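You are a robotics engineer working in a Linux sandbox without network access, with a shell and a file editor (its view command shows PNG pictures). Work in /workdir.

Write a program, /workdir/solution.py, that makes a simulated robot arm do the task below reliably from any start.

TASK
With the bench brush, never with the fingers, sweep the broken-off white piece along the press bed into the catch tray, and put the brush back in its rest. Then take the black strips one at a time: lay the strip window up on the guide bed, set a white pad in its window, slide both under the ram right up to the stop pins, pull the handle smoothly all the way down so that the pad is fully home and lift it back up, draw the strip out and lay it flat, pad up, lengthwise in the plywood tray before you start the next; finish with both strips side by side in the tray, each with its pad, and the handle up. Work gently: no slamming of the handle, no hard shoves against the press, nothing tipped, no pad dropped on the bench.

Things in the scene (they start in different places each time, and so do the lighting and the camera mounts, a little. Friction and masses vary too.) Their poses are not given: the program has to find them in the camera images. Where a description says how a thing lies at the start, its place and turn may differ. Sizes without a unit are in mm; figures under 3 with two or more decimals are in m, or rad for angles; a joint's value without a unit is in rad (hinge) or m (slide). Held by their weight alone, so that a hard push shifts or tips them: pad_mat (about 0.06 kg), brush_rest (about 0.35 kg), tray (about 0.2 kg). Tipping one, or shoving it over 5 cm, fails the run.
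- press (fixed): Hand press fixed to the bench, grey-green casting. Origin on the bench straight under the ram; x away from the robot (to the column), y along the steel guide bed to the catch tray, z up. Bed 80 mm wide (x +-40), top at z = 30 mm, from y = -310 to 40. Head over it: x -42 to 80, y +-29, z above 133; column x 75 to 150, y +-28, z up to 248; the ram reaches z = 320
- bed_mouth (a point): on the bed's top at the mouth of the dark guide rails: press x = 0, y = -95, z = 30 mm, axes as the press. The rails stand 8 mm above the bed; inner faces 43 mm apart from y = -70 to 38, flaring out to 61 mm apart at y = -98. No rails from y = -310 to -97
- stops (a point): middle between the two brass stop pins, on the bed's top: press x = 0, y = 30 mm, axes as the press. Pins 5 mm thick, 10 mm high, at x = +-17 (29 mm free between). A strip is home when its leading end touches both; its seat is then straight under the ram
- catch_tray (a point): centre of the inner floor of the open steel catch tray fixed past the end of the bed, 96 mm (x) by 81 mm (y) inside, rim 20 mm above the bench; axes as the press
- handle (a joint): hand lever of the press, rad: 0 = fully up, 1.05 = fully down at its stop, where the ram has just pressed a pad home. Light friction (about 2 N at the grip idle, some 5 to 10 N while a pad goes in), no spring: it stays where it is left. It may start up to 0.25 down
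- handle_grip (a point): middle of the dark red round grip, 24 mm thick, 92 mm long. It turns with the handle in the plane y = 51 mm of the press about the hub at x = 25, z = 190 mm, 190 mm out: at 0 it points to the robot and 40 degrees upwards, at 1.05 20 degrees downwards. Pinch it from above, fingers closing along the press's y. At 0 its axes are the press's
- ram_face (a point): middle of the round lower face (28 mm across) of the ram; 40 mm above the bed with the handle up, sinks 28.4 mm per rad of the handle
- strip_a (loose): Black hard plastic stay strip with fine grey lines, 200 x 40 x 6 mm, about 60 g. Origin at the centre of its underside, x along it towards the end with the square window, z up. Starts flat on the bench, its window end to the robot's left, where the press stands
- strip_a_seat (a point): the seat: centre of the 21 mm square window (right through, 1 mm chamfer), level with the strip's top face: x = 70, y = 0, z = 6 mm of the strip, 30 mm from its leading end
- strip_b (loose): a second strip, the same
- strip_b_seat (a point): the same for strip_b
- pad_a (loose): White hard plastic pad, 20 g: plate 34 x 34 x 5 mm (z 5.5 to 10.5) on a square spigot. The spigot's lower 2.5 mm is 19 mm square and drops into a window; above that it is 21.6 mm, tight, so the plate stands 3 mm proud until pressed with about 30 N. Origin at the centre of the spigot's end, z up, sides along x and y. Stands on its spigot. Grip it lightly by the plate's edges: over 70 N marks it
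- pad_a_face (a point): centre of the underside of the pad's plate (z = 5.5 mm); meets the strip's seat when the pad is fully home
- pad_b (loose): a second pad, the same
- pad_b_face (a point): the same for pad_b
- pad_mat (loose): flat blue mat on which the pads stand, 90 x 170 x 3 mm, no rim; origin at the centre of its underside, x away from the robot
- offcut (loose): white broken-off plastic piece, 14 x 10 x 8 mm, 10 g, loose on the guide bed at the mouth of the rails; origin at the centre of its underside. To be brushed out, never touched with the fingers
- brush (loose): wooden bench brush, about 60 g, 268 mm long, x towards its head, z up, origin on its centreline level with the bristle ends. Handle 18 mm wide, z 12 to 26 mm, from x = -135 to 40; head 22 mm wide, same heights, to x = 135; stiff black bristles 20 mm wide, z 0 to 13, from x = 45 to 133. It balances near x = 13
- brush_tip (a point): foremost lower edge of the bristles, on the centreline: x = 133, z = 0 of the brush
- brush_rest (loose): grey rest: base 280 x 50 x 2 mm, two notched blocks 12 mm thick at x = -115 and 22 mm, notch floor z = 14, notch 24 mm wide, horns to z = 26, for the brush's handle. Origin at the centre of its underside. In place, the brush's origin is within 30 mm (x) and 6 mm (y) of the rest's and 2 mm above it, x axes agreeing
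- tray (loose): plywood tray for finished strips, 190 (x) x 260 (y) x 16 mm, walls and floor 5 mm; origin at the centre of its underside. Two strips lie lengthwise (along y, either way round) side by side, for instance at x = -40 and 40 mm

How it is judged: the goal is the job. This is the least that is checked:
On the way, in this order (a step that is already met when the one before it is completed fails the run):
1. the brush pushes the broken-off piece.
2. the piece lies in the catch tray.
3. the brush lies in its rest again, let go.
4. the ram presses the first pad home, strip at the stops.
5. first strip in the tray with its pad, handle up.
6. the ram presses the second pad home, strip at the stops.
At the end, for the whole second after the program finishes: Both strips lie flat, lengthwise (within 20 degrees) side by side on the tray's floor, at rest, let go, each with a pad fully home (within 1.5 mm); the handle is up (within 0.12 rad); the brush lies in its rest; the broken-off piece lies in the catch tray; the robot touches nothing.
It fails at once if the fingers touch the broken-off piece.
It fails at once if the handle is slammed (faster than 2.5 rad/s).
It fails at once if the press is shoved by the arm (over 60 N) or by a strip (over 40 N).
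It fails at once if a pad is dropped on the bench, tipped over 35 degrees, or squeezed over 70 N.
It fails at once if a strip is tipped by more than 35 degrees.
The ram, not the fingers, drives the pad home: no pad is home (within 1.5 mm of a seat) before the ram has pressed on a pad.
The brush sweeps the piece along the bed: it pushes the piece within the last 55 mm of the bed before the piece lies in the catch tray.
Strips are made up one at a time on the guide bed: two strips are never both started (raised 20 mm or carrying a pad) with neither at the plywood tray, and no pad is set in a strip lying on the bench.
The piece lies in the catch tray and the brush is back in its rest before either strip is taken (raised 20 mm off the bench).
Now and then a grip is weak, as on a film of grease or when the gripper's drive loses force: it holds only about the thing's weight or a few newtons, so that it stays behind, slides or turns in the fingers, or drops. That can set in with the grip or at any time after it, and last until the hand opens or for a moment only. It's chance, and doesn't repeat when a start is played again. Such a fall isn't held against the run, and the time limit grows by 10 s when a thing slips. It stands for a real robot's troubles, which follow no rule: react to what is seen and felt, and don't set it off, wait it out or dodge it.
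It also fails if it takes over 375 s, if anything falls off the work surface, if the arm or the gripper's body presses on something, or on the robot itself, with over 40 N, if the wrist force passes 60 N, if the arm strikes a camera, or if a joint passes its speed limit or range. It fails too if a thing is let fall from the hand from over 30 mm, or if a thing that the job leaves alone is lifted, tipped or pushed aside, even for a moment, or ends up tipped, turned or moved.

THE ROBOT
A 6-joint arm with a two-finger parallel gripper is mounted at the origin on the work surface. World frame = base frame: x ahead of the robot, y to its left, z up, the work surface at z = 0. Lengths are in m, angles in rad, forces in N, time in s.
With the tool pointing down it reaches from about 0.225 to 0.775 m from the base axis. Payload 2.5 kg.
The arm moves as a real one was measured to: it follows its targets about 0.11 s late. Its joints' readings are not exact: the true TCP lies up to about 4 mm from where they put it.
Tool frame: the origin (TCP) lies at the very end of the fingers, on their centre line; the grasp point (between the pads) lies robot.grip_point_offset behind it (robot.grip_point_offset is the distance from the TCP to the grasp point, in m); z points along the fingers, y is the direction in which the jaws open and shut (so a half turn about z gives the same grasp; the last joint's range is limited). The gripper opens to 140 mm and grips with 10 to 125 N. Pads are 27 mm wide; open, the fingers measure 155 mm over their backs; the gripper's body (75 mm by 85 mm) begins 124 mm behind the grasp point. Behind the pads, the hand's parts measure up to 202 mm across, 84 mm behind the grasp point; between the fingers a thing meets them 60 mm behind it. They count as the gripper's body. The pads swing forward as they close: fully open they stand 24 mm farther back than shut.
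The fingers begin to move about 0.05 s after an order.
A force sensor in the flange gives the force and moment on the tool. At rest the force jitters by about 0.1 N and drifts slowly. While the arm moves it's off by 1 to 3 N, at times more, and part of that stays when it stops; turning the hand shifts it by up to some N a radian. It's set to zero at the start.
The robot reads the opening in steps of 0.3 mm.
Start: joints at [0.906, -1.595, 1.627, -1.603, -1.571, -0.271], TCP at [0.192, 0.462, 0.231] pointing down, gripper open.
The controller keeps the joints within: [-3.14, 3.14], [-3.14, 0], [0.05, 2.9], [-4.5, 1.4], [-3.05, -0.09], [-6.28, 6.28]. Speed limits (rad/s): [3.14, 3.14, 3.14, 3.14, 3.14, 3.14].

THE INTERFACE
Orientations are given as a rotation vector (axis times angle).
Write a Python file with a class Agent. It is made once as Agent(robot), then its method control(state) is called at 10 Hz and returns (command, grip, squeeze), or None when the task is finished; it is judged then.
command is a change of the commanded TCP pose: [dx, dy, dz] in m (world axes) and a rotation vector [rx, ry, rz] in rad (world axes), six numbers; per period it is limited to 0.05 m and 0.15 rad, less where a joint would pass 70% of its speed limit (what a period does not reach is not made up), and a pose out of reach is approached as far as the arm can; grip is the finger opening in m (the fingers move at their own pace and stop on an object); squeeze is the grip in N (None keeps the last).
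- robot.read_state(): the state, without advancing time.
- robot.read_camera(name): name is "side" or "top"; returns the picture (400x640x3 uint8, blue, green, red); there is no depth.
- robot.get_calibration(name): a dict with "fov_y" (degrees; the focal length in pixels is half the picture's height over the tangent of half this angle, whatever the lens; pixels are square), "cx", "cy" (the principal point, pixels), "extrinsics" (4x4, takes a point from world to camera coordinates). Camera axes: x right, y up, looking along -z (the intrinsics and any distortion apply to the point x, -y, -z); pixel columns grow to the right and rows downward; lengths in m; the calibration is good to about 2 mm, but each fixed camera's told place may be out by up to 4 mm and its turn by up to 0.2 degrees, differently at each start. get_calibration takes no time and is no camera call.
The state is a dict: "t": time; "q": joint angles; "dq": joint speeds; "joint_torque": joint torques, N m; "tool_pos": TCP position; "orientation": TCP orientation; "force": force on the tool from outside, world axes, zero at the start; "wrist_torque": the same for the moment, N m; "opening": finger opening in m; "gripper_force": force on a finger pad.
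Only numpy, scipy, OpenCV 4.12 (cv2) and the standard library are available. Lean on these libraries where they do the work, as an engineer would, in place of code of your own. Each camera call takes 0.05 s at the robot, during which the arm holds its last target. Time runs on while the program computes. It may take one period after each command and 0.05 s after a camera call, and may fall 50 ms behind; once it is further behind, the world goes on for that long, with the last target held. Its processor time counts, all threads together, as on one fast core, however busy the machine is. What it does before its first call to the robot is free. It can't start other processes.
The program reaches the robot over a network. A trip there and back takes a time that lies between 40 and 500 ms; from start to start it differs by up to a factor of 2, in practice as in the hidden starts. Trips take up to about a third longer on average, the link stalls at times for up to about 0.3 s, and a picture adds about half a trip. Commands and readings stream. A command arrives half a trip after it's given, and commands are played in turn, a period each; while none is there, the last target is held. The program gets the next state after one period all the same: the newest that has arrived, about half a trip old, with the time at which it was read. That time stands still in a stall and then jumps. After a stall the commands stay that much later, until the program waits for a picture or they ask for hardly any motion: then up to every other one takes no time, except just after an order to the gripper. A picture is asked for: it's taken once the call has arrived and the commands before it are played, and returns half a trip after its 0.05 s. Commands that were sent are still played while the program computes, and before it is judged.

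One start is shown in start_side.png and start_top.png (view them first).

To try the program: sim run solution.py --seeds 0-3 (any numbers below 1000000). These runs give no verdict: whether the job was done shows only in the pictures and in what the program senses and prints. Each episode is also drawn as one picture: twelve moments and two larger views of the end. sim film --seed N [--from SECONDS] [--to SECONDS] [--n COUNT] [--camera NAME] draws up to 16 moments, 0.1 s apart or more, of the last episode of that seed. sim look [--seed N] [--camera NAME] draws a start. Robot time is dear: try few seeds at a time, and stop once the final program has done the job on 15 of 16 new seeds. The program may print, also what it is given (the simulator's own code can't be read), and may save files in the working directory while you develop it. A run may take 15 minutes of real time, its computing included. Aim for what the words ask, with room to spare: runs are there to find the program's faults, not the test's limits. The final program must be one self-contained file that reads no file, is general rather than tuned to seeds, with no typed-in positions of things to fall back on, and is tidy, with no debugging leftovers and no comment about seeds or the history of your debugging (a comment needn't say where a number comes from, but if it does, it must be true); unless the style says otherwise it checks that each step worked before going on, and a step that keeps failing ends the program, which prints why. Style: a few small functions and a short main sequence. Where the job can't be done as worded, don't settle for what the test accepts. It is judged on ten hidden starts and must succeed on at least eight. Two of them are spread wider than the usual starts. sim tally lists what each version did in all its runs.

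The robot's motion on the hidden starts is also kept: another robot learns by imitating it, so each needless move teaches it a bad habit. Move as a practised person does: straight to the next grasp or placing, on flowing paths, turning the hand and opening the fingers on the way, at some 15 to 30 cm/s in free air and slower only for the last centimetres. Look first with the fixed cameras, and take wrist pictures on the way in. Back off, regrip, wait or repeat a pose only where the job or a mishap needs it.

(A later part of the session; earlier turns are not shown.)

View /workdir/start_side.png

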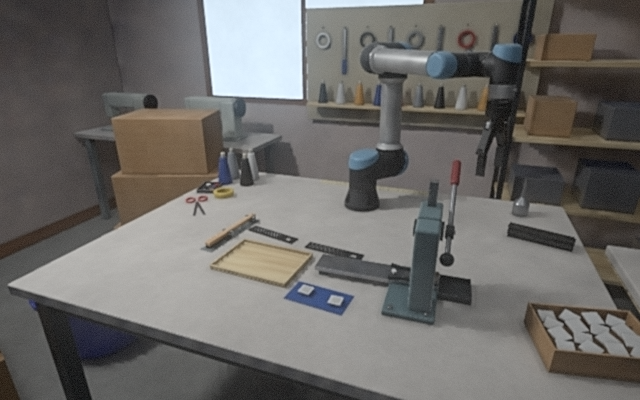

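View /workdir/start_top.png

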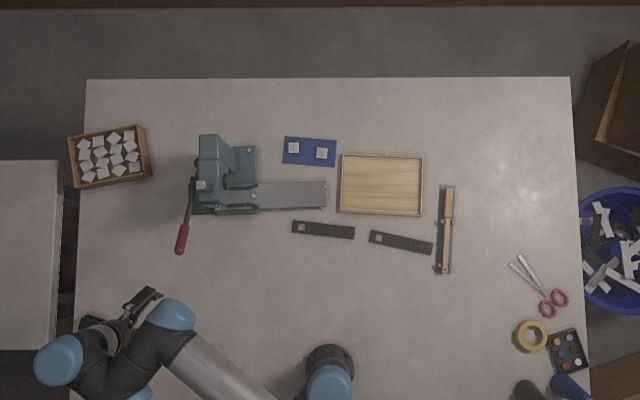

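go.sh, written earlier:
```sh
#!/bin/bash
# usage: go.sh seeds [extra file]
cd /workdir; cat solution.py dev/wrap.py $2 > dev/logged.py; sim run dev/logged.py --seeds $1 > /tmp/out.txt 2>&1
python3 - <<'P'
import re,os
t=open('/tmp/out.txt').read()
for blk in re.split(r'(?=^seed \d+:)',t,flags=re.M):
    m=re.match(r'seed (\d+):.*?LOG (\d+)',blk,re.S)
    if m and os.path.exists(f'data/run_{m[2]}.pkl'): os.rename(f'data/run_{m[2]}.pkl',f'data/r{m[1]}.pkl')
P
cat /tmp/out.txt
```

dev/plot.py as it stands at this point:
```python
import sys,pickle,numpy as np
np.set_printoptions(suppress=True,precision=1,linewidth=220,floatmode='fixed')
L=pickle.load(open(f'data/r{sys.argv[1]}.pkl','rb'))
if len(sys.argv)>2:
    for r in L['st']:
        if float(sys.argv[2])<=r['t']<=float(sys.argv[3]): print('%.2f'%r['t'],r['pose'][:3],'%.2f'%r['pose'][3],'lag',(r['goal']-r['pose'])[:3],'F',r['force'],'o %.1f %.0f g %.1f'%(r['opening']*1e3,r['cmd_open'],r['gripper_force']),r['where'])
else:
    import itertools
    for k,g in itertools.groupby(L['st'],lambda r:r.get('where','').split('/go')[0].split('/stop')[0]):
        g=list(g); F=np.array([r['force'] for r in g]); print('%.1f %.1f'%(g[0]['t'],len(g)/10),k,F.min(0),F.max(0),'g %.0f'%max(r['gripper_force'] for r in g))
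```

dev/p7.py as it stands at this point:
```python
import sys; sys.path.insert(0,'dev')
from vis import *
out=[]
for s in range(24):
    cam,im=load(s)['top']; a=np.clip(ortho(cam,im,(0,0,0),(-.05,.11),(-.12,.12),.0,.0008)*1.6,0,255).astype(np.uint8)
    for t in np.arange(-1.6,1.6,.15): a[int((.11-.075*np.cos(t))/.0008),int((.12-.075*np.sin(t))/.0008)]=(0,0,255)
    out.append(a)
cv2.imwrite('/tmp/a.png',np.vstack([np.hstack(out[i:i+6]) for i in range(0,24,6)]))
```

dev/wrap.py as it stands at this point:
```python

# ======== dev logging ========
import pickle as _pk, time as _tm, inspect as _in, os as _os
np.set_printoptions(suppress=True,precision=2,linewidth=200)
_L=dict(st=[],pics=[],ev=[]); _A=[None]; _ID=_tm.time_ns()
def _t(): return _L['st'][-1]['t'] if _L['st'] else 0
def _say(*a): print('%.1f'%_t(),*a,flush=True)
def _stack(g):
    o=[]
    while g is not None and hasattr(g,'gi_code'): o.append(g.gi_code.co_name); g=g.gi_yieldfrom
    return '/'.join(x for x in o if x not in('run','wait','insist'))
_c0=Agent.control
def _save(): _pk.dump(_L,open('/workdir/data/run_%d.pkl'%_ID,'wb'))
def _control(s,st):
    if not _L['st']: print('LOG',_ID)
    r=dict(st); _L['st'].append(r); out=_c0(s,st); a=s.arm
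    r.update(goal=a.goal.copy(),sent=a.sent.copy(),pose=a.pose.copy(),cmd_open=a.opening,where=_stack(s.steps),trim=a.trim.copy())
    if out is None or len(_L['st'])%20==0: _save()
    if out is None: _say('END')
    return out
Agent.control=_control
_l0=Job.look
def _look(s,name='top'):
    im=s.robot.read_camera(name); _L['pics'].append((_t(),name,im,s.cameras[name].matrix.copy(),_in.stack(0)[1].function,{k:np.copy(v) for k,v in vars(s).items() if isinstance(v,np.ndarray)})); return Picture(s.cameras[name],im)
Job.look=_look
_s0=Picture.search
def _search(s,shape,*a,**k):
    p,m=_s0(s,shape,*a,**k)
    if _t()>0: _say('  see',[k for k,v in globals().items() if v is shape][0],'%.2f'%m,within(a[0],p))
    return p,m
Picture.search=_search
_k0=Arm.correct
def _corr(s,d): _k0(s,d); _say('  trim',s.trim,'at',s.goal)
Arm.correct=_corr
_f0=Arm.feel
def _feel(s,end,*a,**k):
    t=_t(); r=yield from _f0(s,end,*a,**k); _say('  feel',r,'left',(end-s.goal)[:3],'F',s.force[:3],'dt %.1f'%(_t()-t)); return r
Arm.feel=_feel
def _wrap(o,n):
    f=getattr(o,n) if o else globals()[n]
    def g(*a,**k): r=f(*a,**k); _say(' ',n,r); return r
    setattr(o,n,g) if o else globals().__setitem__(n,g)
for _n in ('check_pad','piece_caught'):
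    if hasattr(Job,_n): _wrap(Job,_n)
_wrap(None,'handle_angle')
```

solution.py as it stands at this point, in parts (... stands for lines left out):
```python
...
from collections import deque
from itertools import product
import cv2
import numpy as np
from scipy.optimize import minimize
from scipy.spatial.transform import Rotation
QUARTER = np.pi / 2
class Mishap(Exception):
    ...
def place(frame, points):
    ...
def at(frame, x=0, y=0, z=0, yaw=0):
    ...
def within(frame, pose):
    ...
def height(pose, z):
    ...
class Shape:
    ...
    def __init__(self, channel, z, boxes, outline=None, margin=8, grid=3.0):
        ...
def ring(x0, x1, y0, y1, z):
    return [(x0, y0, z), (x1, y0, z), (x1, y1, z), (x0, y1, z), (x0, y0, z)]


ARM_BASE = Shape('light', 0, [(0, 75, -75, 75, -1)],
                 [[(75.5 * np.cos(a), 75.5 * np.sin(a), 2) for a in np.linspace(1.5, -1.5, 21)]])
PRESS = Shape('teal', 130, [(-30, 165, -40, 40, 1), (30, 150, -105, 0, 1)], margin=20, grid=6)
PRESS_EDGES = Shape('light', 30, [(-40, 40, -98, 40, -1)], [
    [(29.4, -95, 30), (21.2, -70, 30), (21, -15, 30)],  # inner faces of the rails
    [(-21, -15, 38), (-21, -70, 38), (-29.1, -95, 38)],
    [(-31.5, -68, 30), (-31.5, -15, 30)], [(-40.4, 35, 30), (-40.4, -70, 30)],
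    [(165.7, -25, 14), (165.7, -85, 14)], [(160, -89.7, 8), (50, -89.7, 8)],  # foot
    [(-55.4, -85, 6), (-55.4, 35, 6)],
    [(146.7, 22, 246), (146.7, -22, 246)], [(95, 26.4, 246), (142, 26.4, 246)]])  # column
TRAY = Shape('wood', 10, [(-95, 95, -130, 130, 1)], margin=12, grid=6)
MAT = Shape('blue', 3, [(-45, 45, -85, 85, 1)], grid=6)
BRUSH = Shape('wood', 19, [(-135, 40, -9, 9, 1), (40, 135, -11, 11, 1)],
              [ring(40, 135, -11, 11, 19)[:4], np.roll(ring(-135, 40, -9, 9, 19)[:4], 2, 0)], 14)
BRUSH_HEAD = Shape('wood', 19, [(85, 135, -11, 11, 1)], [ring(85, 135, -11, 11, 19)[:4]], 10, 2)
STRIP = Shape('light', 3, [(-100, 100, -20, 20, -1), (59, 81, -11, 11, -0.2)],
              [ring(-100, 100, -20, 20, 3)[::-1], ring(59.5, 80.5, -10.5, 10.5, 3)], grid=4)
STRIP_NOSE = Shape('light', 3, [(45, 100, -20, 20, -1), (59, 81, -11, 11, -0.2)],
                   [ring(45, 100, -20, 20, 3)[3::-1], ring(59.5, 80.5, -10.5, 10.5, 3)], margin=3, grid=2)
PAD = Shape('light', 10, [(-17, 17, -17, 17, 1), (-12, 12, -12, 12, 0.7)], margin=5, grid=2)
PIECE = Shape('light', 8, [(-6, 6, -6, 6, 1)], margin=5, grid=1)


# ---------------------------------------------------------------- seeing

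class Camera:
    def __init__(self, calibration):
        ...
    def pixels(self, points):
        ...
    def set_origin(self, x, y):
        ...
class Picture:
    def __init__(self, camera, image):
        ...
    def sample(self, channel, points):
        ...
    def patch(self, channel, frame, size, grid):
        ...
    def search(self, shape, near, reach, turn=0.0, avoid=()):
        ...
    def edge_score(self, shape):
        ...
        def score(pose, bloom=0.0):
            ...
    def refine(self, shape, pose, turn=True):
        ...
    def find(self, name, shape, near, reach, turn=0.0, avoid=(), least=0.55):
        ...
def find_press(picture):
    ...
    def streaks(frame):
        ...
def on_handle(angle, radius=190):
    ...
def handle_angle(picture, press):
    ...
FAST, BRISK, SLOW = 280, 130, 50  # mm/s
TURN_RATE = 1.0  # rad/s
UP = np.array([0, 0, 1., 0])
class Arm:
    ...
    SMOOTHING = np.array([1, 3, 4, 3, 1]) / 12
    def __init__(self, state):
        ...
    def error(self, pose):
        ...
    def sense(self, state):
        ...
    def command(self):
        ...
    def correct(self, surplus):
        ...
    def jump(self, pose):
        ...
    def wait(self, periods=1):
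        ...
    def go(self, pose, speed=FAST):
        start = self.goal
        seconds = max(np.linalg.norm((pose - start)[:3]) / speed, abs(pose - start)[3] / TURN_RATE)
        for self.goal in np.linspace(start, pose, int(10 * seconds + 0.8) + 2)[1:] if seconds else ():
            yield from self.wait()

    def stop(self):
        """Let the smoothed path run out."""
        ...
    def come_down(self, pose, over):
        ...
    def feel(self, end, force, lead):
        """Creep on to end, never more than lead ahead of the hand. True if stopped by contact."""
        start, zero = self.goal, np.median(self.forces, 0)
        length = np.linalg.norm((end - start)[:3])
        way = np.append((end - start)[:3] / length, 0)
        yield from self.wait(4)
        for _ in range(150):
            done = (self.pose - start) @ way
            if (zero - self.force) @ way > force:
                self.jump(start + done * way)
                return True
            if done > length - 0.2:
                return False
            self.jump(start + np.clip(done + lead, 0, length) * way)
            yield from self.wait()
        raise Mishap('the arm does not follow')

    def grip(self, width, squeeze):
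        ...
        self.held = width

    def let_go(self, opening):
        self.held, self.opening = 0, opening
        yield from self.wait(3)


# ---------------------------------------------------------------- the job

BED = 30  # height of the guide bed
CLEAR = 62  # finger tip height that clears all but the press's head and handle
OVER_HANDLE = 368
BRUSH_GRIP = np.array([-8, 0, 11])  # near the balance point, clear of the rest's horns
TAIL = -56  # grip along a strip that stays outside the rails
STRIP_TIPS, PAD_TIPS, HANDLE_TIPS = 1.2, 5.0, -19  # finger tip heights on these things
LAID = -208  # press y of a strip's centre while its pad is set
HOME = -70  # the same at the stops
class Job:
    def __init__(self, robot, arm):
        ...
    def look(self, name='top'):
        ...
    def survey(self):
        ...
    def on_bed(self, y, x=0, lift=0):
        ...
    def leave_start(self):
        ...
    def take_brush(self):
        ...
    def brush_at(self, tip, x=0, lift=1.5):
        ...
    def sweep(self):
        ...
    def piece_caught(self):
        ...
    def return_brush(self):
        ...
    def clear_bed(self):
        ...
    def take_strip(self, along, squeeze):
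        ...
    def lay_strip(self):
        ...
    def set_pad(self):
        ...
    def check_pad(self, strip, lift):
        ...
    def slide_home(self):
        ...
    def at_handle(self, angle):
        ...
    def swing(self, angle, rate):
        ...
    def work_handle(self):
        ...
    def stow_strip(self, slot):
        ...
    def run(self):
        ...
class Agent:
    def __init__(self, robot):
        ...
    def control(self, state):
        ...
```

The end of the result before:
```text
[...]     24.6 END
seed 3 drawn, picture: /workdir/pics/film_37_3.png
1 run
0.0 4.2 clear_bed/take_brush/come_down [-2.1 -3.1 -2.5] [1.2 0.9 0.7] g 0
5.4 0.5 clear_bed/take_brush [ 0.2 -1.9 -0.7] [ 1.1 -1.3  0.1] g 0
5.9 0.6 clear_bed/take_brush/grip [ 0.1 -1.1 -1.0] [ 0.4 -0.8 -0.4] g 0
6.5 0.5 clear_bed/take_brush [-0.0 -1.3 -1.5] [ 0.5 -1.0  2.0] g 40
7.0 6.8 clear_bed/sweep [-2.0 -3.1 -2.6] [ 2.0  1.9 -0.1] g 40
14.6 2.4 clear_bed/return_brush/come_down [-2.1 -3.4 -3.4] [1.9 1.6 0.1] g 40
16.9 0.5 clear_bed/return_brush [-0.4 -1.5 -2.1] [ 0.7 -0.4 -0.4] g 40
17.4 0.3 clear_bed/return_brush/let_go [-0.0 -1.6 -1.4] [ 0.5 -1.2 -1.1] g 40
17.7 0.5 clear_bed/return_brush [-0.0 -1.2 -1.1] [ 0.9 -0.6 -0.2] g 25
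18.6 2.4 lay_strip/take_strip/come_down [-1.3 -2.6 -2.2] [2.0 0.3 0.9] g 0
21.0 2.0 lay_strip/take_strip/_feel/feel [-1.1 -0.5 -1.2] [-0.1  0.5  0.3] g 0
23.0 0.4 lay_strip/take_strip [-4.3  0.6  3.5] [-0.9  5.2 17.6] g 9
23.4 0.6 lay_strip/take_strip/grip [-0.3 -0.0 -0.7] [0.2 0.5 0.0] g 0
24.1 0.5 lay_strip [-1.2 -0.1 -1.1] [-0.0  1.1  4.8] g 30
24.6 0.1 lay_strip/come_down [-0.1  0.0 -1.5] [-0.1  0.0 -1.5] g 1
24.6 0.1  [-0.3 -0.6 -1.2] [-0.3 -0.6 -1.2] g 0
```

```bash
cd /workdir; python3 dev/plot.py 3 22.5 25;python3 dev/plot.py 3 5.5 7.5; cat > dev/pics.py <<'E'
import sys,pickle,numpy as np,cv2
L=pickle.load(open(f'data/r{sys.argv[1]}.pkl','rb')); o=[]
P=L['pics']
if len(sys.argv)>2: P=[p for p in P if float(sys.argv[2])<=p[0]<=float(sys.argv[3])]
for t,n,im,M,w,_ in P:
    a=cv2.resize(im[70:310,150:510] if n=='top' else im[140:380,170:530],None,fx=1.5,fy=1.5,interpolation=cv2.INTER_CUBIC); cv2.putText(a,'%.1f %s'%(t,w),(5,15),0,.5,(0,255,255)); o.append(a)
while len(o)%3: o.append(o[0]*0)
cv2.imwrite('/tmp/a.png',np.vstack([np.hstack(o[i:i+3]) for i in range(0,len(o),3)]))
E
python3 dev/pics.py 3
```

View /tmp/a.png

```text
22.55 [ 404.2 -232.0   -0.4] 1.56 lag [-0.0  0.0 -1.0] F [-0.2 -0.4 -0.2] o 53.9 54 g 0.0 lay_strip/take_strip/_feel/feel
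22.62 [ 404.1 -232.0   -0.6] 1.56 lag [ 0.0  0.0 -1.0] F [-0.4  0.1 -0.5] o 53.9 54 g 0.0 lay_strip/take_strip/_feel/feel
22.73 [ 404.1 -232.0   -0.8] 1.56 lag [ 0.0 -0.0 -1.0] F [-0.5 -0.2 -0.1] o 53.9 54 g 0.0 lay_strip/take_strip/_feel/feel
22.82 [ 404.1 -232.0   -0.9] 1.56 lag [-0.0 -0.0 -1.0] F [-0.6 -0.1 -0.1] o 53.9 54 g 0.0 lay_strip/take_strip/_feel/feel
22.94 [ 404.1 -232.0   -1.3] 1.56 lag [-0.0  0.0 -1.0] F [-0.2  0.1  0.3] o 53.9 54 g 0.0 lay_strip/take_strip/_feel/feel
23.03 [ 404.2 -232.0   -1.3] 1.56 lag [-0.0  0.0  1.2] F [-0.9  0.6  3.5] o 53.9 54 g 1.8 lay_strip/take_strip/go
23.14 [ 404.2 -232.0   -1.3] 1.56 lag [-0.0  0.0  2.5] F [-2.3  2.5  8.9] o 53.9 54 g 4.5 lay_strip/take_strip/go
23.25 [ 404.2 -232.0   -1.4] 1.56 lag [-0.1  0.1  2.6] F [-3.6  4.2 14.0] o 53.9 54 g 7.1 lay_strip/take_strip
23.33 [ 404.2 -232.1   -1.4] 1.56 lag [-0.1  0.1  2.6] F [-4.3  5.2 17.6] o 53.9 54 g 8.9 lay_strip/take_strip
23.44 [ 404.2 -232.0   -1.2] 1.56 lag [-0.0 -0.0  2.4] F [0.2 0.1 0.0] o 53.9 49 g 0.2 lay_strip/take_strip/grip
23.53 [ 404.2 -232.0   -0.9] 1.56 lag [-0.0  0.0  2.1] F [-0.1 -0.0 -0.7] o 53.9 43 g 0.0 lay_strip/take_strip/grip
23.64 [ 404.1 -232.0   -0.3] 1.56 lag [ 0.0 -0.0  1.5] F [ 0.2  0.4 -0.7] o 53.9 38 g 0.0 lay_strip/take_strip/grip
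23.73 [ 404.1 -232.0    0.3] 1.56 lag [ 0.0 -0.0  0.9] F [-0.1  0.3 -0.6] o 53.9 0 g 0.0 lay_strip/take_strip/grip
23.82 [ 404.2 -232.0    0.9] 1.56 lag [-0.0  0.0  0.3] F [-0.3  0.3 -0.3] o 48.8 0 g 0.0 lay_strip/take_strip/grip
23.94 [ 404.2 -232.0    1.2] 1.56 lag [-0.0  0.0  0.0] F [-0.3  0.5 -0.2] o 41.0 0 g 0.0 lay_strip/take_strip/grip
24.05 [ 404.2 -232.1    1.4] 1.56 lag [-0.1  0.1  9.2] F [-1.2  1.1  4.8] o 38.0 0 g 29.3 lay_strip/go
24.14 [ 404.2 -232.1    1.4] 1.56 lag [-0.1  0.1 18.5] F [-0.8  0.2  2.3] o 38.0 0 g 29.6 lay_strip/go
24.24 [ 404.2 -232.0    1.3] 1.56 lag [-0.0  0.0 28.0] F [-0.3  0.3 -0.5] o 39.7 0 g 4.8 lay_strip/go
24.34 [ 404.2 -232.0    1.3] 1.56 lag [-0.0  0.0 37.4] F [-0.0  0.1 -1.1] o 40.0 0 g 1.9 lay_strip/go
24.44 [ 404.1 -231.9    1.9] 1.56 lag [ 0.0 -0.0 46.1] F [-0.3 -0.1 -0.7] o 40.0 0 g 1.8 lay_strip/go
24.55 [ 404.1 -231.9    4.6] 1.56 lag [11.3 22.2 43.4] F [-0.1  0.0 -1.5] o 40.0 0 g 1.4 lay_strip/come_down/go
24.64 [ 404.1 -231.9    9.4] 1.56 lag [11.3 22.2 38.6] F [-0.3 -0.6 -1.2] o 22.4 0 g 0.0 
5.58 [ 490.0 -412.1   27.0] 0.05 lag [  0.1  -0.1 -14.0] F [ 0.7 -1.3 -0.6] o 46.1 46 g 0.0 clear_bed/take_brush/stop
5.66 [ 490.0 -412.1   21.8] 0.05 lag [ 0.1 -0.1 -8.8] F [ 0.3 -1.5 -0.7] o 46.1 46 g 0.0 clear_bed/take_brush/stop
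5.78 [ 490.0 -412.1   16.8] 0.05 lag [ 0.0 -0.1 -3.8] F [ 0.9 -1.9 -0.5] o 46.1 46 g 0.0 clear_bed/take_brush/stop
5.88 [ 490.0 -412.1   14.7] 0.05 lag [ 0.0 -0.0 -1.7] F [ 0.2 -0.8 -1.0] o 46.1 36 g 0.0 clear_bed/take_brush/grip
5.98 [ 490.0 -412.2   13.5] 0.05 lag [ 0.0 -0.0 -0.5] F [ 0.3 -1.1 -0.5] o 46.1 26 g 0.0 clear_bed/take_brush/grip
6.08 [ 490.1 -412.2   13.1] 0.05 lag [ 0.0 -0.0 -0.1] F [ 0.1 -1.1 -1.0] o 46.1 16 g 0.0 clear_bed/take_brush/grip
6.17 [ 490.1 -412.2   13.0] 0.05 lag [ 0.0 -0.0 -0.0] F [ 0.4 -1.0 -0.4] o 43.7 0 g 0.0 clear_bed/take_brush/grip
6.27 [ 490.1 -412.2   13.0] 0.05 lag [-0.0 -0.0 -0.0] F [ 0.4 -0.9 -0.7] o 35.3 0 g 0.0 clear_bed/take_brush/grip
6.37 [ 490.1 -412.2   13.0] 0.05 lag [0.0 0.0 0.0] F [ 0.3 -1.1 -0.6] o 25.1 0 g 0.0 clear_bed/take_brush/grip
6.48 [ 490.2 -412.3   13.2] 0.05 lag [-0.1  0.1  8.2] F [ 0.0 -1.3  0.5] o 15.9 0 g 39.8 clear_bed/take_brush/go
6.56 [ 490.2 -412.3   13.2] 0.05 lag [-0.1  0.1 16.6] F [ 0.1 -1.1  1.9] o 15.9 0 g 40.1 clear_bed/take_brush/go
6.67 [ 490.2 -412.3   13.2] 0.05 lag [-0.1  0.1 25.0] F [-0.0 -1.2  2.0] o 15.9 0 g 40.1 clear_bed/take_brush/go
6.77 [ 490.2 -412.3   13.2] 0.05 lag [-0.1  0.1 33.4] F [ 0.5 -1.2  0.8] o 15.9 0 g 40.0 clear_bed/take_brush/go
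6.87 [ 490.0 -412.1   13.5] 0.05 lag [ 0.1 -0.1 41.5] F [ 0.0 -1.0 -1.5] o 15.9 0 g 39.8 clear_bed/take_brush/go
6.97 [ 490.0 -412.1   15.4] 0.05 lag [ 3.4 21.2 39.6] F [ 0.0 -0.8 -1.9] o 15.9 0 g 39.8 clear_bed/sweep/go
7.08 [ 490.0 -412.1   20.8] 0.05 lag [ 6.8 42.5 34.2] F [ 0.5 -1.8 -1.7] o 15.9 0 g 39.8 clear_bed/sweep/go
7.16 [ 490.0 -412.1   25.9] 0.05 lag [10.1 63.8 29.1] F [ 0.3 -1.6 -2.0] o 15.9 0 g 39.8 clear_bed/sweep/go
7.28 [ 490.1 -412.0   35.9] 0.05 lag [13.3 85.0 19.1] F [ 0.4 -2.4 -1.6] o 15.9 0 g 39.8 clear_bed/sweep/go
7.32 [ 490.1 -411.7   38.6] 0.05 lag [ 16.6 106.1  16.4] F [-0.6 -1.6 -2.0] o 15.9 0 g 39.8 clear_bed/sweep/go
7.48 [ 491.3 -404.4   49.6] 0.08 lag [ 18.8 120.1   5.4] F [ 0.2 -2.6 -1.4] o 15.9 0 g 39.8 clear_bed/sweep/go
```

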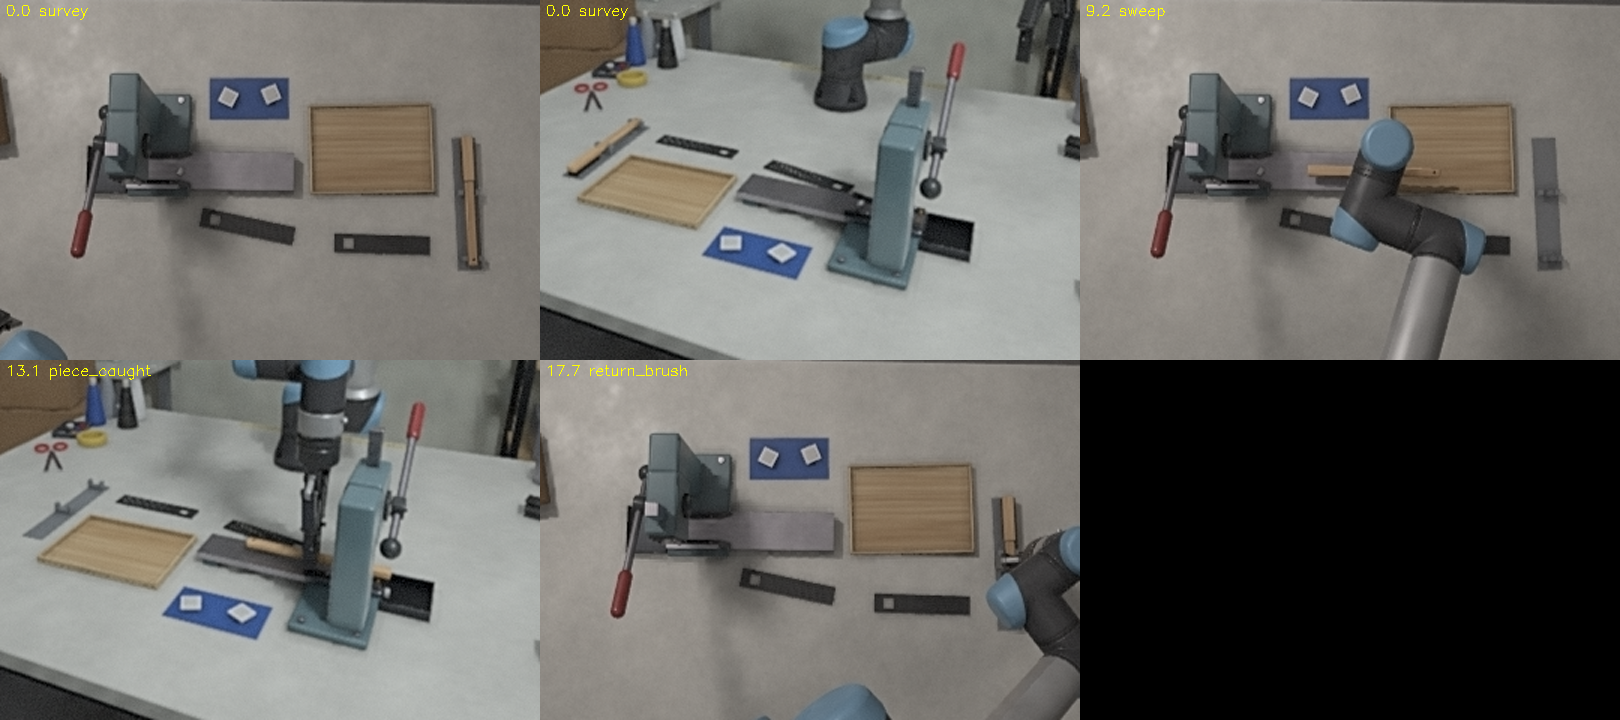

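```bash
cd /workdir; python3 - <<'E'
s=open('solution.py').read()
s=s.replace("""        for self.goal in np.linspace(start, pose, int(10 * seconds + 0.8) + 2)[1:] if seconds else ():
""","""        for self.goal in np.linspace(start, pose, int(10 * seconds + 0.7) + 1)[1:]:
""").replace("""            yield from self.wait()

    def stop""","""            yield from self.wait()
        self.goal = pose

    def stop""")
s=s.replace("PAD = Shape(","""STRIP_TAIL = Shape('light', 3, [(-100, 30, -20, 20, -1)], [np.roll(ring(-100, 30, -20, 20, 3)[:4], 2, 0)[::-1]])
PAD = Shape(""",1)
s=s.replace("PIECE = Shape(","""PALE_PAD = Shape('light', 10, [(-17, 17, -17, 17, 1), (-12, 12, -12, 12, 0.3)], margin=4, grid=2)
PIECE = Shape(""",1)
s=s[:s.index('# ---------------------------------------------------------------- the job')]+'''# ---------------------------------------------------------------- the scene

BED = 30  # height of the guide bed
LAID, HOME = -208, -70  # press y of a strip's centre while its pad is set, and at the stops
SEAT = (70, 0, 3.5)  # a pad's origin in a strip, before pressing


class Scene:
    """Where things are. Of the strips and pads, the ones in work are strip and pad."""

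    def __init__(self, top, side):
        shifts = range(-9, 10, 3)
        origin = max(np.array(list(product(shifts, shifts, [0.], [0]))), key=top.edge_score(ARM_BASE))
        top.camera.set_origin(*top.refine(ARM_BASE, origin, turn=False)[:2])
        bench, reach = np.array([500., 0, 0, 0]), (280, 520)
        self.press = find_press(top)
        self.handle = handle_angle(top, self.press)
        self.piece = top.search(PIECE, at(self.press, 0, -75, BED), (10, 32))[0]
        self.tray = top.find('tray', TRAY, bench, reach, 0.4)
        self.mat = top.find('mat', MAT, bench, reach, 0.6, least=0.45)
        self.rest = self.brush = top.find('brush', BRUSH, bench + 2 * UP, reach, 0.6)
        self.strips, self.pads = [], []
        for _ in range(2):
            self.strips.append(top.find('strips', STRIP, at(bench, -80, yaw=QUARTER), (200, 450), 0.9,
                                        self.other_strips()))
            self.pads.append(top.find('pads', PAD, at(self.mat, z=3), (45, 85), 0.8, self.pads))
        self.strips.sort(key=lambda pose: -pose[1])
        self.pads.sort(key=lambda pose: -pose[1])
        self.strip = self.pad = None
        pad = self.pads[-1]
        side.camera.set_origin(*(side.find('pads from the side', PAD, pad, (20, 14)) - pad)[:2])
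        self.empty_catch_tray = self.catch_tray(side)

    def other_strips(self):
        return [at(strip, x) for strip in self.strips for x in range(-120, 121, 40)]

    def catch_tray(self, side):
        return side.patch('light', at(self.press, -44, 42, 8), (44, 40), 2)

    def piece_caught(self, side):
        """Has something white appeared on the catch tray's floor?"""
        return cv2.GaussianBlur(self.catch_tray(side) - self.empty_catch_tray, (0, 0), 1.5).max() > 0.15

    def on_bed(self, y, x=0, lift=0):
        """Pose of a brush or strip that points along the bed, its origin at press (x, y)."""
        return at(self.press, x, y, BED + lift, QUARTER)

    def ground(self, points):
        """Height of whatever lies under the points, the things in work aside."""
        blocks = [(self.press, -55, 165, -90, 40, 14), (self.press, -40, 40, -310, 40, BED),
                  (self.press, 22, 38, -98, 38, 38), (self.press, -38, -22, -98, 38, 38),
                  (self.mat, -45, 45, -85, 85, 3), (self.tray, -95, 95, -130, 130, 16),
                  (self.tray, -90, 90, -125, 125, 5), (self.rest, -140, 140, -25, 25, 2)]
        blocks += [(self.rest, x - 6, x + 6, y0, y1, z) for x in (-115, 22)
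                   for y0, y1, z in ((-22, 22, 26), (-12, 12, 14))]
        blocks += [(strip, -100, 100, -20, 20, strip[2] + 6) for strip in self.strips]
        blocks += [(pad, -17, 17, -17, 17, pad[2] + 10.5) for pad in self.pads]
        level = np.zeros(points.shape[:-1])
        for frame, x0, x1, y0, y1, z in blocks:
            x, y, _ = np.moveaxis(place(frame * (0, 0, 0, -1), points - frame[:3]), -1, 0)
            level[(x0 < x) & (x < x1) & (y0 < y) & (y < y1)] = z
        return level

    def settle(self, pose, half_length, underside=np.zeros_like):
        """A long thing lowered until it rests on two supports: (pose, slope)."""
        x = np.arange(2 - half_length, half_length, 4.)
        lift = self.ground(place(pose, np.outer(x, (1, 0, 0)))) - underside(x)
        back, front = x < 13, x > 13
        slope = (lift[front] - lift[back, None]) / (x[front] - x[back, None])
        middle = lift[back, None] + slope * (13 - x[back, None]) - 1e-6 * abs(slope)
        i = middle.argmax()
        return height(pose, middle.flat[i] - 13 * slope.flat[i]), slope.flat[i]

    def free_grip(self, pose, slope, places, tips, opening):
        """The first of the places along a thing with room for the open fingers beside it."""
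        for margin, along in product((4, 1), places):
            grip = at(pose, along, 0, tips + slope * along)
            beside = np.linspace(opening / 2 - 4, opening / 2 + 7.5 + margin, 5)
            fingers = list(product(np.linspace(-14 - margin, 14 + margin, 9), [*beside, *-beside], [0]))
            if self.ground(place(grip, fingers)).max() < grip[2]:
                return grip
        raise Mishap('there is no room for the fingers')


def brush_underside(x):
    return np.where(x < 45, 12, 0)


# ---------------------------------------------------------------- the job

CLEAR = 62  # finger tip height that clears all but the press's head and handle
OVER_HANDLE = 368
ASIDE = np.array([245., -40, 140, 1])  # the arm hides nothing from here
BRUSH_GRIP = -8  # near the balance point, clear of the rest's horns
TAIL = -56  # a grip on a strip that stays outside the rails
BRUSH_TIPS, STRIP_TIPS, PAD_TIPS, HANDLE_TIPS = 11, 1.2, 5, -19  # finger tip heights on these
TRIES = 5


class Job:
    def __init__(self, robot, arm):
        self.robot, self.arm = robot, arm
        self.cameras = {name: Camera(robot.get_calibration(name)) for name in ('top', 'side')}
        self.scene = Scene(self.look(), self.look('side'))
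        self.bench_felt = self.swept = False
        self.slope = 0  # of the brush or strip in work, after a fall
        self.grip = None  # the hand's pose in the frame of the thing it holds

    def look(self, name='top'):
        return Picture(self.cameras[name], self.robot.read_camera(name))

    def holding(self, pose):
        """The hand pose that puts the held thing at a pose."""
        return at(pose, *self.grip)

    def held(self):
        """Where the held thing is."""
        return at(self.arm.goal, *-self.grip)

    def reach(self, thing, grip, opening, over=CLEAR):
        self.arm.opening = opening
        self.grip = np.array([within(thing, grip)[0], 0, grip[2] - thing[2], 0])
        yield from self.arm.come_down(grip, max(over, grip[2] + 16))

    def put(self, pose, opening):
        yield from self.arm.come_down(self.holding(pose), self.arm.goal[2])
        yield from self.arm.stop()
        yield from self.arm.let_go(opening)

    def rise(self, z=CLEAR):
        yield from self.arm.go(height(self.arm.goal, max(z, self.arm.goal[2])), BRISK)

    def lift_out(self, nose, z):
        """Lift the held brush or strip, first drawing its nose out from under the ram."""
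        arm, z = self.arm, z + abs(self.slope) * nose + self.grip[2]
        x, y = within(self.scene.press, at(self.held(), nose))[:2]
        if abs(x) < 30 and y > -100:
            yield from arm.go(at(arm.goal, -max(y + 30, 0)), 160)
            yield from arm.go(height(at(arm.goal, -80), z), 200)
        yield from self.rise(z)

    # ---- brush

    def leave_start(self):
        """Head for the brush, swinging round the end of the handle if that is in the way."""
        arm, scene = self.arm, self.scene
        arm.opening = 46
        end = at(scene.press, on_handle(scene.handle, 250)[0] - 85, 20)
        way = height(scene.brush, CLEAR) - arm.goal
        abreast = arm.goal + way * np.clip((end[1] - arm.goal[1]) / way[1], 0, 1)
        if abreast[0] > end[0]:
            abreast[0] = end[0]
            yield from arm.go(abreast)

    def sight_brush(self, picture, tolerance):
        """Check that the brush's head is where the hand should hold it; returns how far aside."""
        head = picture.find('brush in the hand', BRUSH_HEAD, self.held(), (12, 12), least=0.45)
        aside = within(self.held(), at(head, 110))[1]
        if abs(aside) > tolerance:
            raise Mishap('the brush has turned in the fingers')
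        return aside

    def take_brush(self):
        arm, scene = self.arm, self.scene
        places = sorted(range(BRUSH_GRIP - 60, BRUSH_GRIP + 31, 10), key=lambda x: abs(x - BRUSH_GRIP))
        tips = BRUSH_TIPS if self.slope == 0 else BRUSH_TIPS + 2
        yield from self.reach(scene.brush, scene.free_grip(scene.brush, self.slope, places, tips, 40), 40)
        yield from arm.stop()
        yield from arm.grip(18, 40)
        yield from self.lift_out(135, BED + 16)
        if self.brush_in_rest():
            yield from arm.stop()
            self.sight_brush(self.look(), 6)

    def brush_in_rest(self):
        x, y, _, yaw = within(self.scene.rest, self.scene.brush)
        return abs(x) < 20 and abs(y) < 5 and abs(yaw) < 0.05

    def sweep(self):
        arm, scene = self.arm, self.scene

        def tip_at(y, x=0, lift=1.5):
            return self.holding(scene.on_bed(y - 133, x, lift))
        aim = np.clip(within(scene.press, scene.piece)[0], -7, 7)
        yield from arm.go(tip_at(-175, aim, 16))
        yield from arm.stop()
        arm.correct(at(arm.goal, 0, self.sight_brush(self.look(), 8)) - arm.goal)
        yield from arm.go(tip_at(-125, aim), BRISK)
        for y, x in ((-70, aim), (-5, 0), (49, 0)):
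            yield from arm.go(tip_at(y, x), 80)
        yield from arm.wait(2)
        yield from self.lift_out(135, BED + 16)
        yield from arm.stop()
        side = self.look('side')
        self.swept = scene.piece_caught(side)
        self.sight_brush(side, 11)

    def return_brush(self):
        scene = self.scene
        yield from self.put(scene.rest + 0.5 * UP, 40)
        head = self.look().find('brush in its rest', BRUSH_HEAD, scene.rest, (14, 14), least=0.45)
        if abs(within(scene.rest, at(head, 110))[1]) > 5:
            raise Mishap('the brush is not in its rest')
        scene.brush, self.slope = scene.rest, 0
        yield from self.rise()

    def clear_bed(self):
        if not self.brush_in_rest():
            yield from self.take_brush()
            yield from self.return_brush()
        if not self.swept:
            yield from self.take_brush()
            yield from self.sweep()
            yield from self.return_brush()
        if not self.swept:
            raise Mishap('the piece is not in the catch tray')

    def refind_brush(self, top, near):
        scene = self.scene
        brush = top.find('brush', BRUSH, height(near, 15), (260, 260), 1.2, least=0.4)
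        brush, self.slope = scene.settle(brush, 135, brush_underside)
        scene.brush = top.find('brush', BRUSH, brush, (9, 9), least=0.4)
        if self.brush_in_rest():
            scene.brush[2], self.slope = scene.rest[2], 0

    # ---- strip and pad

    def reach_strip(self, first_choice, over=CLEAR):
        scene = self.scene
        places = sorted(range(first_choice - 80, first_choice + 81, 8), key=lambda x: abs(x - first_choice))
        grip = scene.free_grip(scene.strip, self.slope, [x for x in places if -84 < x < 34], STRIP_TIPS, 54)
        yield from self.reach(scene.strip, grip, 54, over)
        if not self.bench_felt:
            if (yield from self.arm.feel(grip - 7 * UP, 4, 1.0)):
                self.arm.correct(UP * (scene.strip[2] - 1.3 - self.arm.goal[2]))
            self.bench_felt = True
            self.arm.jump(grip)
        else:
            yield from self.arm.stop()

    def lay_strip(self):
        yield from self.reach_strip(0)
        yield from self.arm.grip(40, 30)
        yield from self.lift_out(100, BED + 17)
        yield from self.put(self.scene.on_bed(LAID, lift=0.3), 54)
        self.scene.strip, self.slope = self.scene.on_bed(LAID), 0
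        yield from self.rise(BED + 22)

    def sight_strip(self):
        """Measure the laid strip's window, unless the wrist hides it."""
        scene, top = self.scene, self.look()
        seen, match = top.search(STRIP_NOSE, scene.strip, (8, 8))
        if match > 0.8:
            seen = top.refine(STRIP_NOSE, seen, turn=False)
            self.arm.correct(at(seen, 0, within(scene.strip, seen)[1]) - seen)
            scene.strip = seen

    def set_pad(self):
        arm, scene = self.arm, self.scene
        scene.pad[3] = (scene.pad[3] - QUARTER / 2) % QUARTER + QUARTER / 2
        yield from self.reach(scene.pad, scene.pad + PAD_TIPS * UP, 50, BED + 22)
        yield from arm.stop()
        if self.fresh:
            self.sight_strip()
        yield from arm.grip(34, 15)
        seat = self.holding(at(scene.strip, *SEAT))
        yield from self.rise(seat[2] + 14)
        yield from arm.come_down(seat + 3.5 * UP, arm.goal[2])
        yield from arm.feel(seat - 0.7 * UP, 4, 1.2)
        proud = arm.goal[2] - seat[2]
        yield from arm.let_go(54)
        scene.pad = self.held()
        if proud > 1.3:
            raise Mishap('the pad did not drop into the window')
        yield from self.rise(BED + 24)

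    def check_pad(self, picture):
        seat = at(self.scene.strip, *SEAT)
        return within(seat, picture.find('pad on the strip', PAD, seat, (10, 10)))[:2]

    def slide_home(self):
        arm, scene = self.arm, self.scene
        yield from self.reach_strip(TAIL, BED + 24)
        if within(scene.press, scene.strip)[1] < LAID + 30:
            self.check_pad(self.look('side'))
        yield from arm.grip(40, 12)
        for y, speed in ((HOME - 25, 100), (HOME - 5, SLOW)):
            if within(scene.press, self.held())[1] < y:
                yield from arm.go(self.holding(scene.on_bed(y)), speed)
        touched = yield from arm.feel(self.holding(scene.on_bed(HOME + 6)), 5, 2.0)
        scene.strip = self.held()
        yield from arm.let_go(54)
        if not touched or within(scene.press, scene.strip)[1] < HOME - 4.5:
            raise Mishap('the strip is not at the stops')
        yield from self.rise()

    # ---- handle

    def at_handle(self, angle):
        return at(self.scene.press, *on_handle(angle)) + HANDLE_TIPS * UP

    def by_handle(self):
        """Way points from over the bed up to the handle."""
        return [at(self.scene.press, -125, -85, 300, 0.3), at(self.scene.press, -130, -10, OVER_HANDLE)]

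    def take_handle(self):
        arm = self.arm
        arm.opening = 54
        for pose in self.by_handle():
            yield from arm.go(pose)
        yield from arm.come_down(self.at_handle(self.scene.handle), OVER_HANDLE)
        yield from arm.stop()
        yield from arm.grip(24, 20)

    def swing(self, angle, rate):
        arm, scene = self.arm, self.scene
        for scene.handle in np.linspace(scene.handle, angle, int(10 * abs(angle - scene.handle) / rate) + 2)[1:]:
            arm.goal = self.at_handle(scene.handle)
            yield from arm.wait()

    def pull_handle(self):
        yield from self.take_handle()
        for angle, rate in ((0.86, 0.7), (1.01, 0.25)):
            if self.scene.handle < angle:
                yield from self.swing(angle, rate)
        if not (yield from self.arm.feel(self.at_handle(1.10), 18, 2.0)):
            raise Mishap('the handle did not reach its stop')

    def lift_handle(self):
        arm = self.arm
        if not arm.held:
            yield from self.take_handle()
        yield from self.swing(0.02, 0.7)
        yield from arm.stop()
        yield from arm.let_go(54)
        yield from arm.go(height(arm.goal, OVER_HANDLE), 200)
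        for pose in self.by_handle()[::-1]:
            yield from arm.go(pose)

    def stow_strip(self):
        arm, scene = self.arm, self.scene
        at_press = within(scene.press, scene.strip)[1] > -150
        yield from self.reach_strip(TAIL if at_press else 16)
        if at_press and handle_angle(self.look(), scene.press) > 0.08:
            raise Mishap('the handle is not up')
        yield from arm.grip(40, 40)
        yield from self.lift_out(100, BED + 13)
        yield from self.put(self.slot + 0.7 * UP, 54)
        scene.strip, self.slope = self.slot, 0
        self.check_pad(self.look('side'))
        yield from self.rise()

    def refind_strip(self, top, near, step):
        """Find strip, pad and handle afresh; returns the step to go on with."""
        scene = self.scene
        scene.handle = handle_angle(top, scene.press)
        if step in (self.pull_handle, self.lift_handle):
            return step
        if step == self.stow_strip and scene.handle > 0.08:
            return self.lift_handle
        if step == self.set_pad:
            near, pad_near = scene.strip, near
        else:
            pad_near = None
        strip = top.find('strip', STRIP_TAIL, height(near, 15), (170, 170), 0.7, scene.other_strips())
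        strip, self.slope = scene.settle(strip, 100)
        scene.strip = top.find('strip', STRIP_TAIL, strip, (9, 9))
        x, y, z, yaw = within(scene.on_bed(LAID), scene.strip)
        if step == self.stow_strip or step == self.slide_home and x > 60:
            return step
        scene.strip = top.refine(STRIP, scene.strip)
        if step == self.lay_strip:
            return self.set_pad if abs(x) < 20 and abs(y) < 8 and abs(yaw) < 0.08 else step
        self.refind_pad(top, at(scene.strip, *SEAT) if pad_near is None else pad_near)
        x, y, _, yaw = within(at(scene.strip, *SEAT), scene.pad)
        if max(abs(x), abs(y)) < 1.5 and abs(np.sin(2 * yaw)) < 0.3:
            return self.slide_home
        return self.set_pad

    def refind_pad(self, top, near):
        scene = self.scene
        pad, match = max((top.search(shape, height(near, 20), (130, 130), 0.8, scene.pads)
                          for shape in (PAD, PALE_PAD)), key=lambda found: found[1])
        x, y = within(scene.strip, pad)[:2]
        level = scene.strip[2] + 5 if abs(x) < 105 and abs(y) < 25 else scene.ground(pad[None, :3])[0]
        scene.pad = top.find('pad', PALE_PAD, height(pad, level), (8, 8))

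    # ---- sequence

    def step_aside(self):
        """Set down what is still held and take the arm out of the picture."""
        arm = self.arm
        if arm.held:
            arm.held = 0
            pose, _ = self.scene.settle(self.held(), 135, brush_underside)
            yield from arm.go(self.holding(pose) + UP, SLOW)
            yield from arm.stop()
        yield from arm.let_go(54)
        yield from self.rise(OVER_HANDLE if arm.goal[2] > 90 else 90)
        yield from arm.go(height(ASIDE, max(arm.goal[2], ASIDE[2])))
        yield from arm.stop()

    def carry_out(self, steps, refind):
        """Do the steps in turn; after a mishap look again and go on from where things are."""
        i = mishaps = 0
        while i < len(steps):
            try:
                yield from steps[i]()
                i += 1
            except Mishap as mishap:
                mishaps += 1
                print(f'{steps[i].__name__}: {mishap}')
                if mishaps == TRIES:
                    raise
                self.arm.jump(self.arm.sent - self.arm.error(self.arm.sent))
                near = at(self.arm.pose, *-self.grip)
                yield from self.step_aside()
                self.fresh = False
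                i = steps.index(refind(self.look(), near, steps[i]))

    def run(self):
        scene = self.scene
        yield from self.leave_start()
        yield from self.carry_out([self.clear_bed], lambda top, near, step: self.refind_brush(top, near) or step)
        for x in (40, -40):
            scene.strip, scene.pad = scene.strips.pop(), scene.pads.pop()
            self.slot, self.fresh = at(scene.tray, x, 0, 5, QUARTER), True
            yield from self.carry_out([self.lay_strip, self.set_pad, self.slide_home, self.pull_handle,
                                       self.lift_handle, self.stow_strip], self.refind_strip)
            scene.strips.insert(0, scene.strip)
            scene.pads.insert(0, at(scene.strip, 70))
        yield from self.arm.stop()


class Agent:
    def __init__(self, robot):
        self.robot, self.arm, self.steps = robot, None, None

    def control(self, state):
        try:
            if self.arm is None:
                self.arm = Arm(state)
                self.steps = Job(self.robot, self.arm).run()
            self.arm.sense(state)
            next(self.steps)
        except StopIteration:
            return None
        except Mishap as reason:
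            print(f'Giving up: {reason}')
            return None
        return self.arm.command()
'''
open('solution.py','w').write(s)
w=open('dev/wrap.py').read()
w=w.replace("{k:np.copy(v) for k,v in vars(s).items() if isinstance(v,np.ndarray)}","_pk.dumps(vars(s.scene)) if hasattr(s,'scene') else None").replace("for _n in ('check_pad','piece_caught'):","_wrap(Scene,'piece_caught')\nfor _n in ('check_pad','sight_brush'):").replace("'insist'","'carry_out'")
open('dev/wrap.py','w').write(w)
E
dev/go.sh 3; python3 dev/plot.py 3
```

```text
seed 3: stopped at 30.97 s: the force at the wrist passed 60 N (30.97 s, 0.85 s of it while the program computed)
  peaks (forces smoothed over 0.04 s; joint_speed as a share of its limit): {'wrist_N': 62.69, 'joint_speed': 0.29}
  printed:
    LOG 1799215682365369415
    0.0   handle_angle 0.1699999999999999
    clear_bed: it slipped out of the fingers
    9.6   see BRUSH 0.84 [0. 3. 0. 0.]
    9.6   see BRUSH 0.83 [-0. -3.  0.  0.]
    14.2   see BRUSH_HEAD 0.74 [-4.  2.  0.  0.]
    14.2   sight_brush 1.1706611153959392
    16.6   see BRUSH_HEAD 0.77 [-6.  2.  0.  0.]
    16.6   sight_brush 0.6304773107532317
    16.6   trim [0.63 0.   0.   0.  ] at [546.1  -49.92  57.     1.58]
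    21.1   piece_caught True
    21.1   see BRUSH_HEAD 0.61 [ -6. -10.   0.   0.]
    clear_bed: the brush has turned in the fingers
    24.7   see BRUSH 0.64 [32.99 -0.99  0.   -0.03]
    24.7   see BRUSH 0.59 [6. 3. 0. 0.]
seed 3 drawn, picture: /workdir/pics/film_38_3.png
1 run
0.0 3.9 clear_bed/take_brush/reach/come_down [-1.5 -2.4 -3.5] [1.7 1.4 0.7] g 0
5.1 0.5 clear_bed/take_brush [ 0.2 -3.6 -1.6] [ 2.6 -1.2 -0.1] g 0
5.6 0.6 clear_bed/take_brush/grip [ 0.8 -1.5 -0.8] [ 1.6  2.3 -0.4] g 0
6.2 0.4 clear_bed/take_brush/lift_out/rise [-0.1 -1.5 -0.8] [ 1.1 -0.1  2.0] g 40
6.5 0.3 clear_bed/take_brush [ 0.7 -1.1 -1.6] [ 1.0 -0.7 -1.0] g 5
6.9 0.3 step_aside/let_go [-0.0 -2.1 -1.9] [ 0.3 -0.4  0.3] g 0
7.2 0.3 step_aside/rise [ 0.3 -1.7 -1.4] [ 1.0 -1.4 -1.2] g 0
7.5 2.1 step_aside [-1.1 -3.3 -1.8] [3.1 0.3 0.3] g 0
9.6 2.1 clear_bed/take_brush/reach/come_down [-1.9 -1.6 -2.2] [2.0 1.9 0.6] g 0
12.2 0.5 clear_bed/take_brush [ 0.3 -2.6 -2.0] [ 1.0 -0.6  0.5] g 0
12.7 0.6 clear_bed/take_brush/grip [-0.6 -1.7 -1.0] [0.0 1.7 1.2] g 1
13.3 0.4 clear_bed/take_brush/lift_out/rise [-2.0 -1.3 -1.8] [0.3 0.3 2.2] g 40
13.7 0.5 clear_bed/take_brush [-1.5 -1.9 -2.0] [-0.1 -0.7 -0.8] g 20
14.2 4.8 clear_bed/sweep [-1.9 -4.0 -3.4] [1.7 1.0 0.5] g 19
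19.8 0.9 clear_bed/sweep/lift_out [-1.5 -1.0 -1.9] [ 0.6  1.4 -0.5] g 19
20.6 0.5 clear_bed/sweep [-1.3 -0.9 -1.9] [0.6 0.6 0.0] g 19
21.1 0.9 step_aside [-0.6 -0.4 -1.6] [ 0.2  0.5 -0.8] g 19
22.4 0.3 step_aside/let_go [-1.6 -0.4 -0.2] [-1.0  0.0  2.1] g 19
22.7 0.4 step_aside/rise [-0.9 -0.3 -0.7] [-0.1 -0.0 -0.1] g 0
23.1 1.6 step_aside [-0.9 -0.7 -1.7] [2.1 2.0 0.3] g 0
24.7 1.5 clear_bed/take_brush/reach/come_down [-1.8 -1.6 -1.7] [0.8 0.5 0.7] g 0
26.8 0.5 clear_bed/take_brush [-0.2 -1.1 -1.1] [ 1.1  0.4 -0.1] g 0
27.3 0.6 clear_bed/take_brush/grip [-1.3 -0.6 -1.4] [-0.8 -0.3 -0.9] g 0
27.8 0.5 clear_bed/take_brush/lift_out [-1.2 -0.7 -2.4] [-0.6  0.3  1.0] g 40
28.3 1.0 clear_bed/return_brush/put/come_down [-0.7 -1.1 -2.4] [ 0.2  1.9 -0.2] g 40
```

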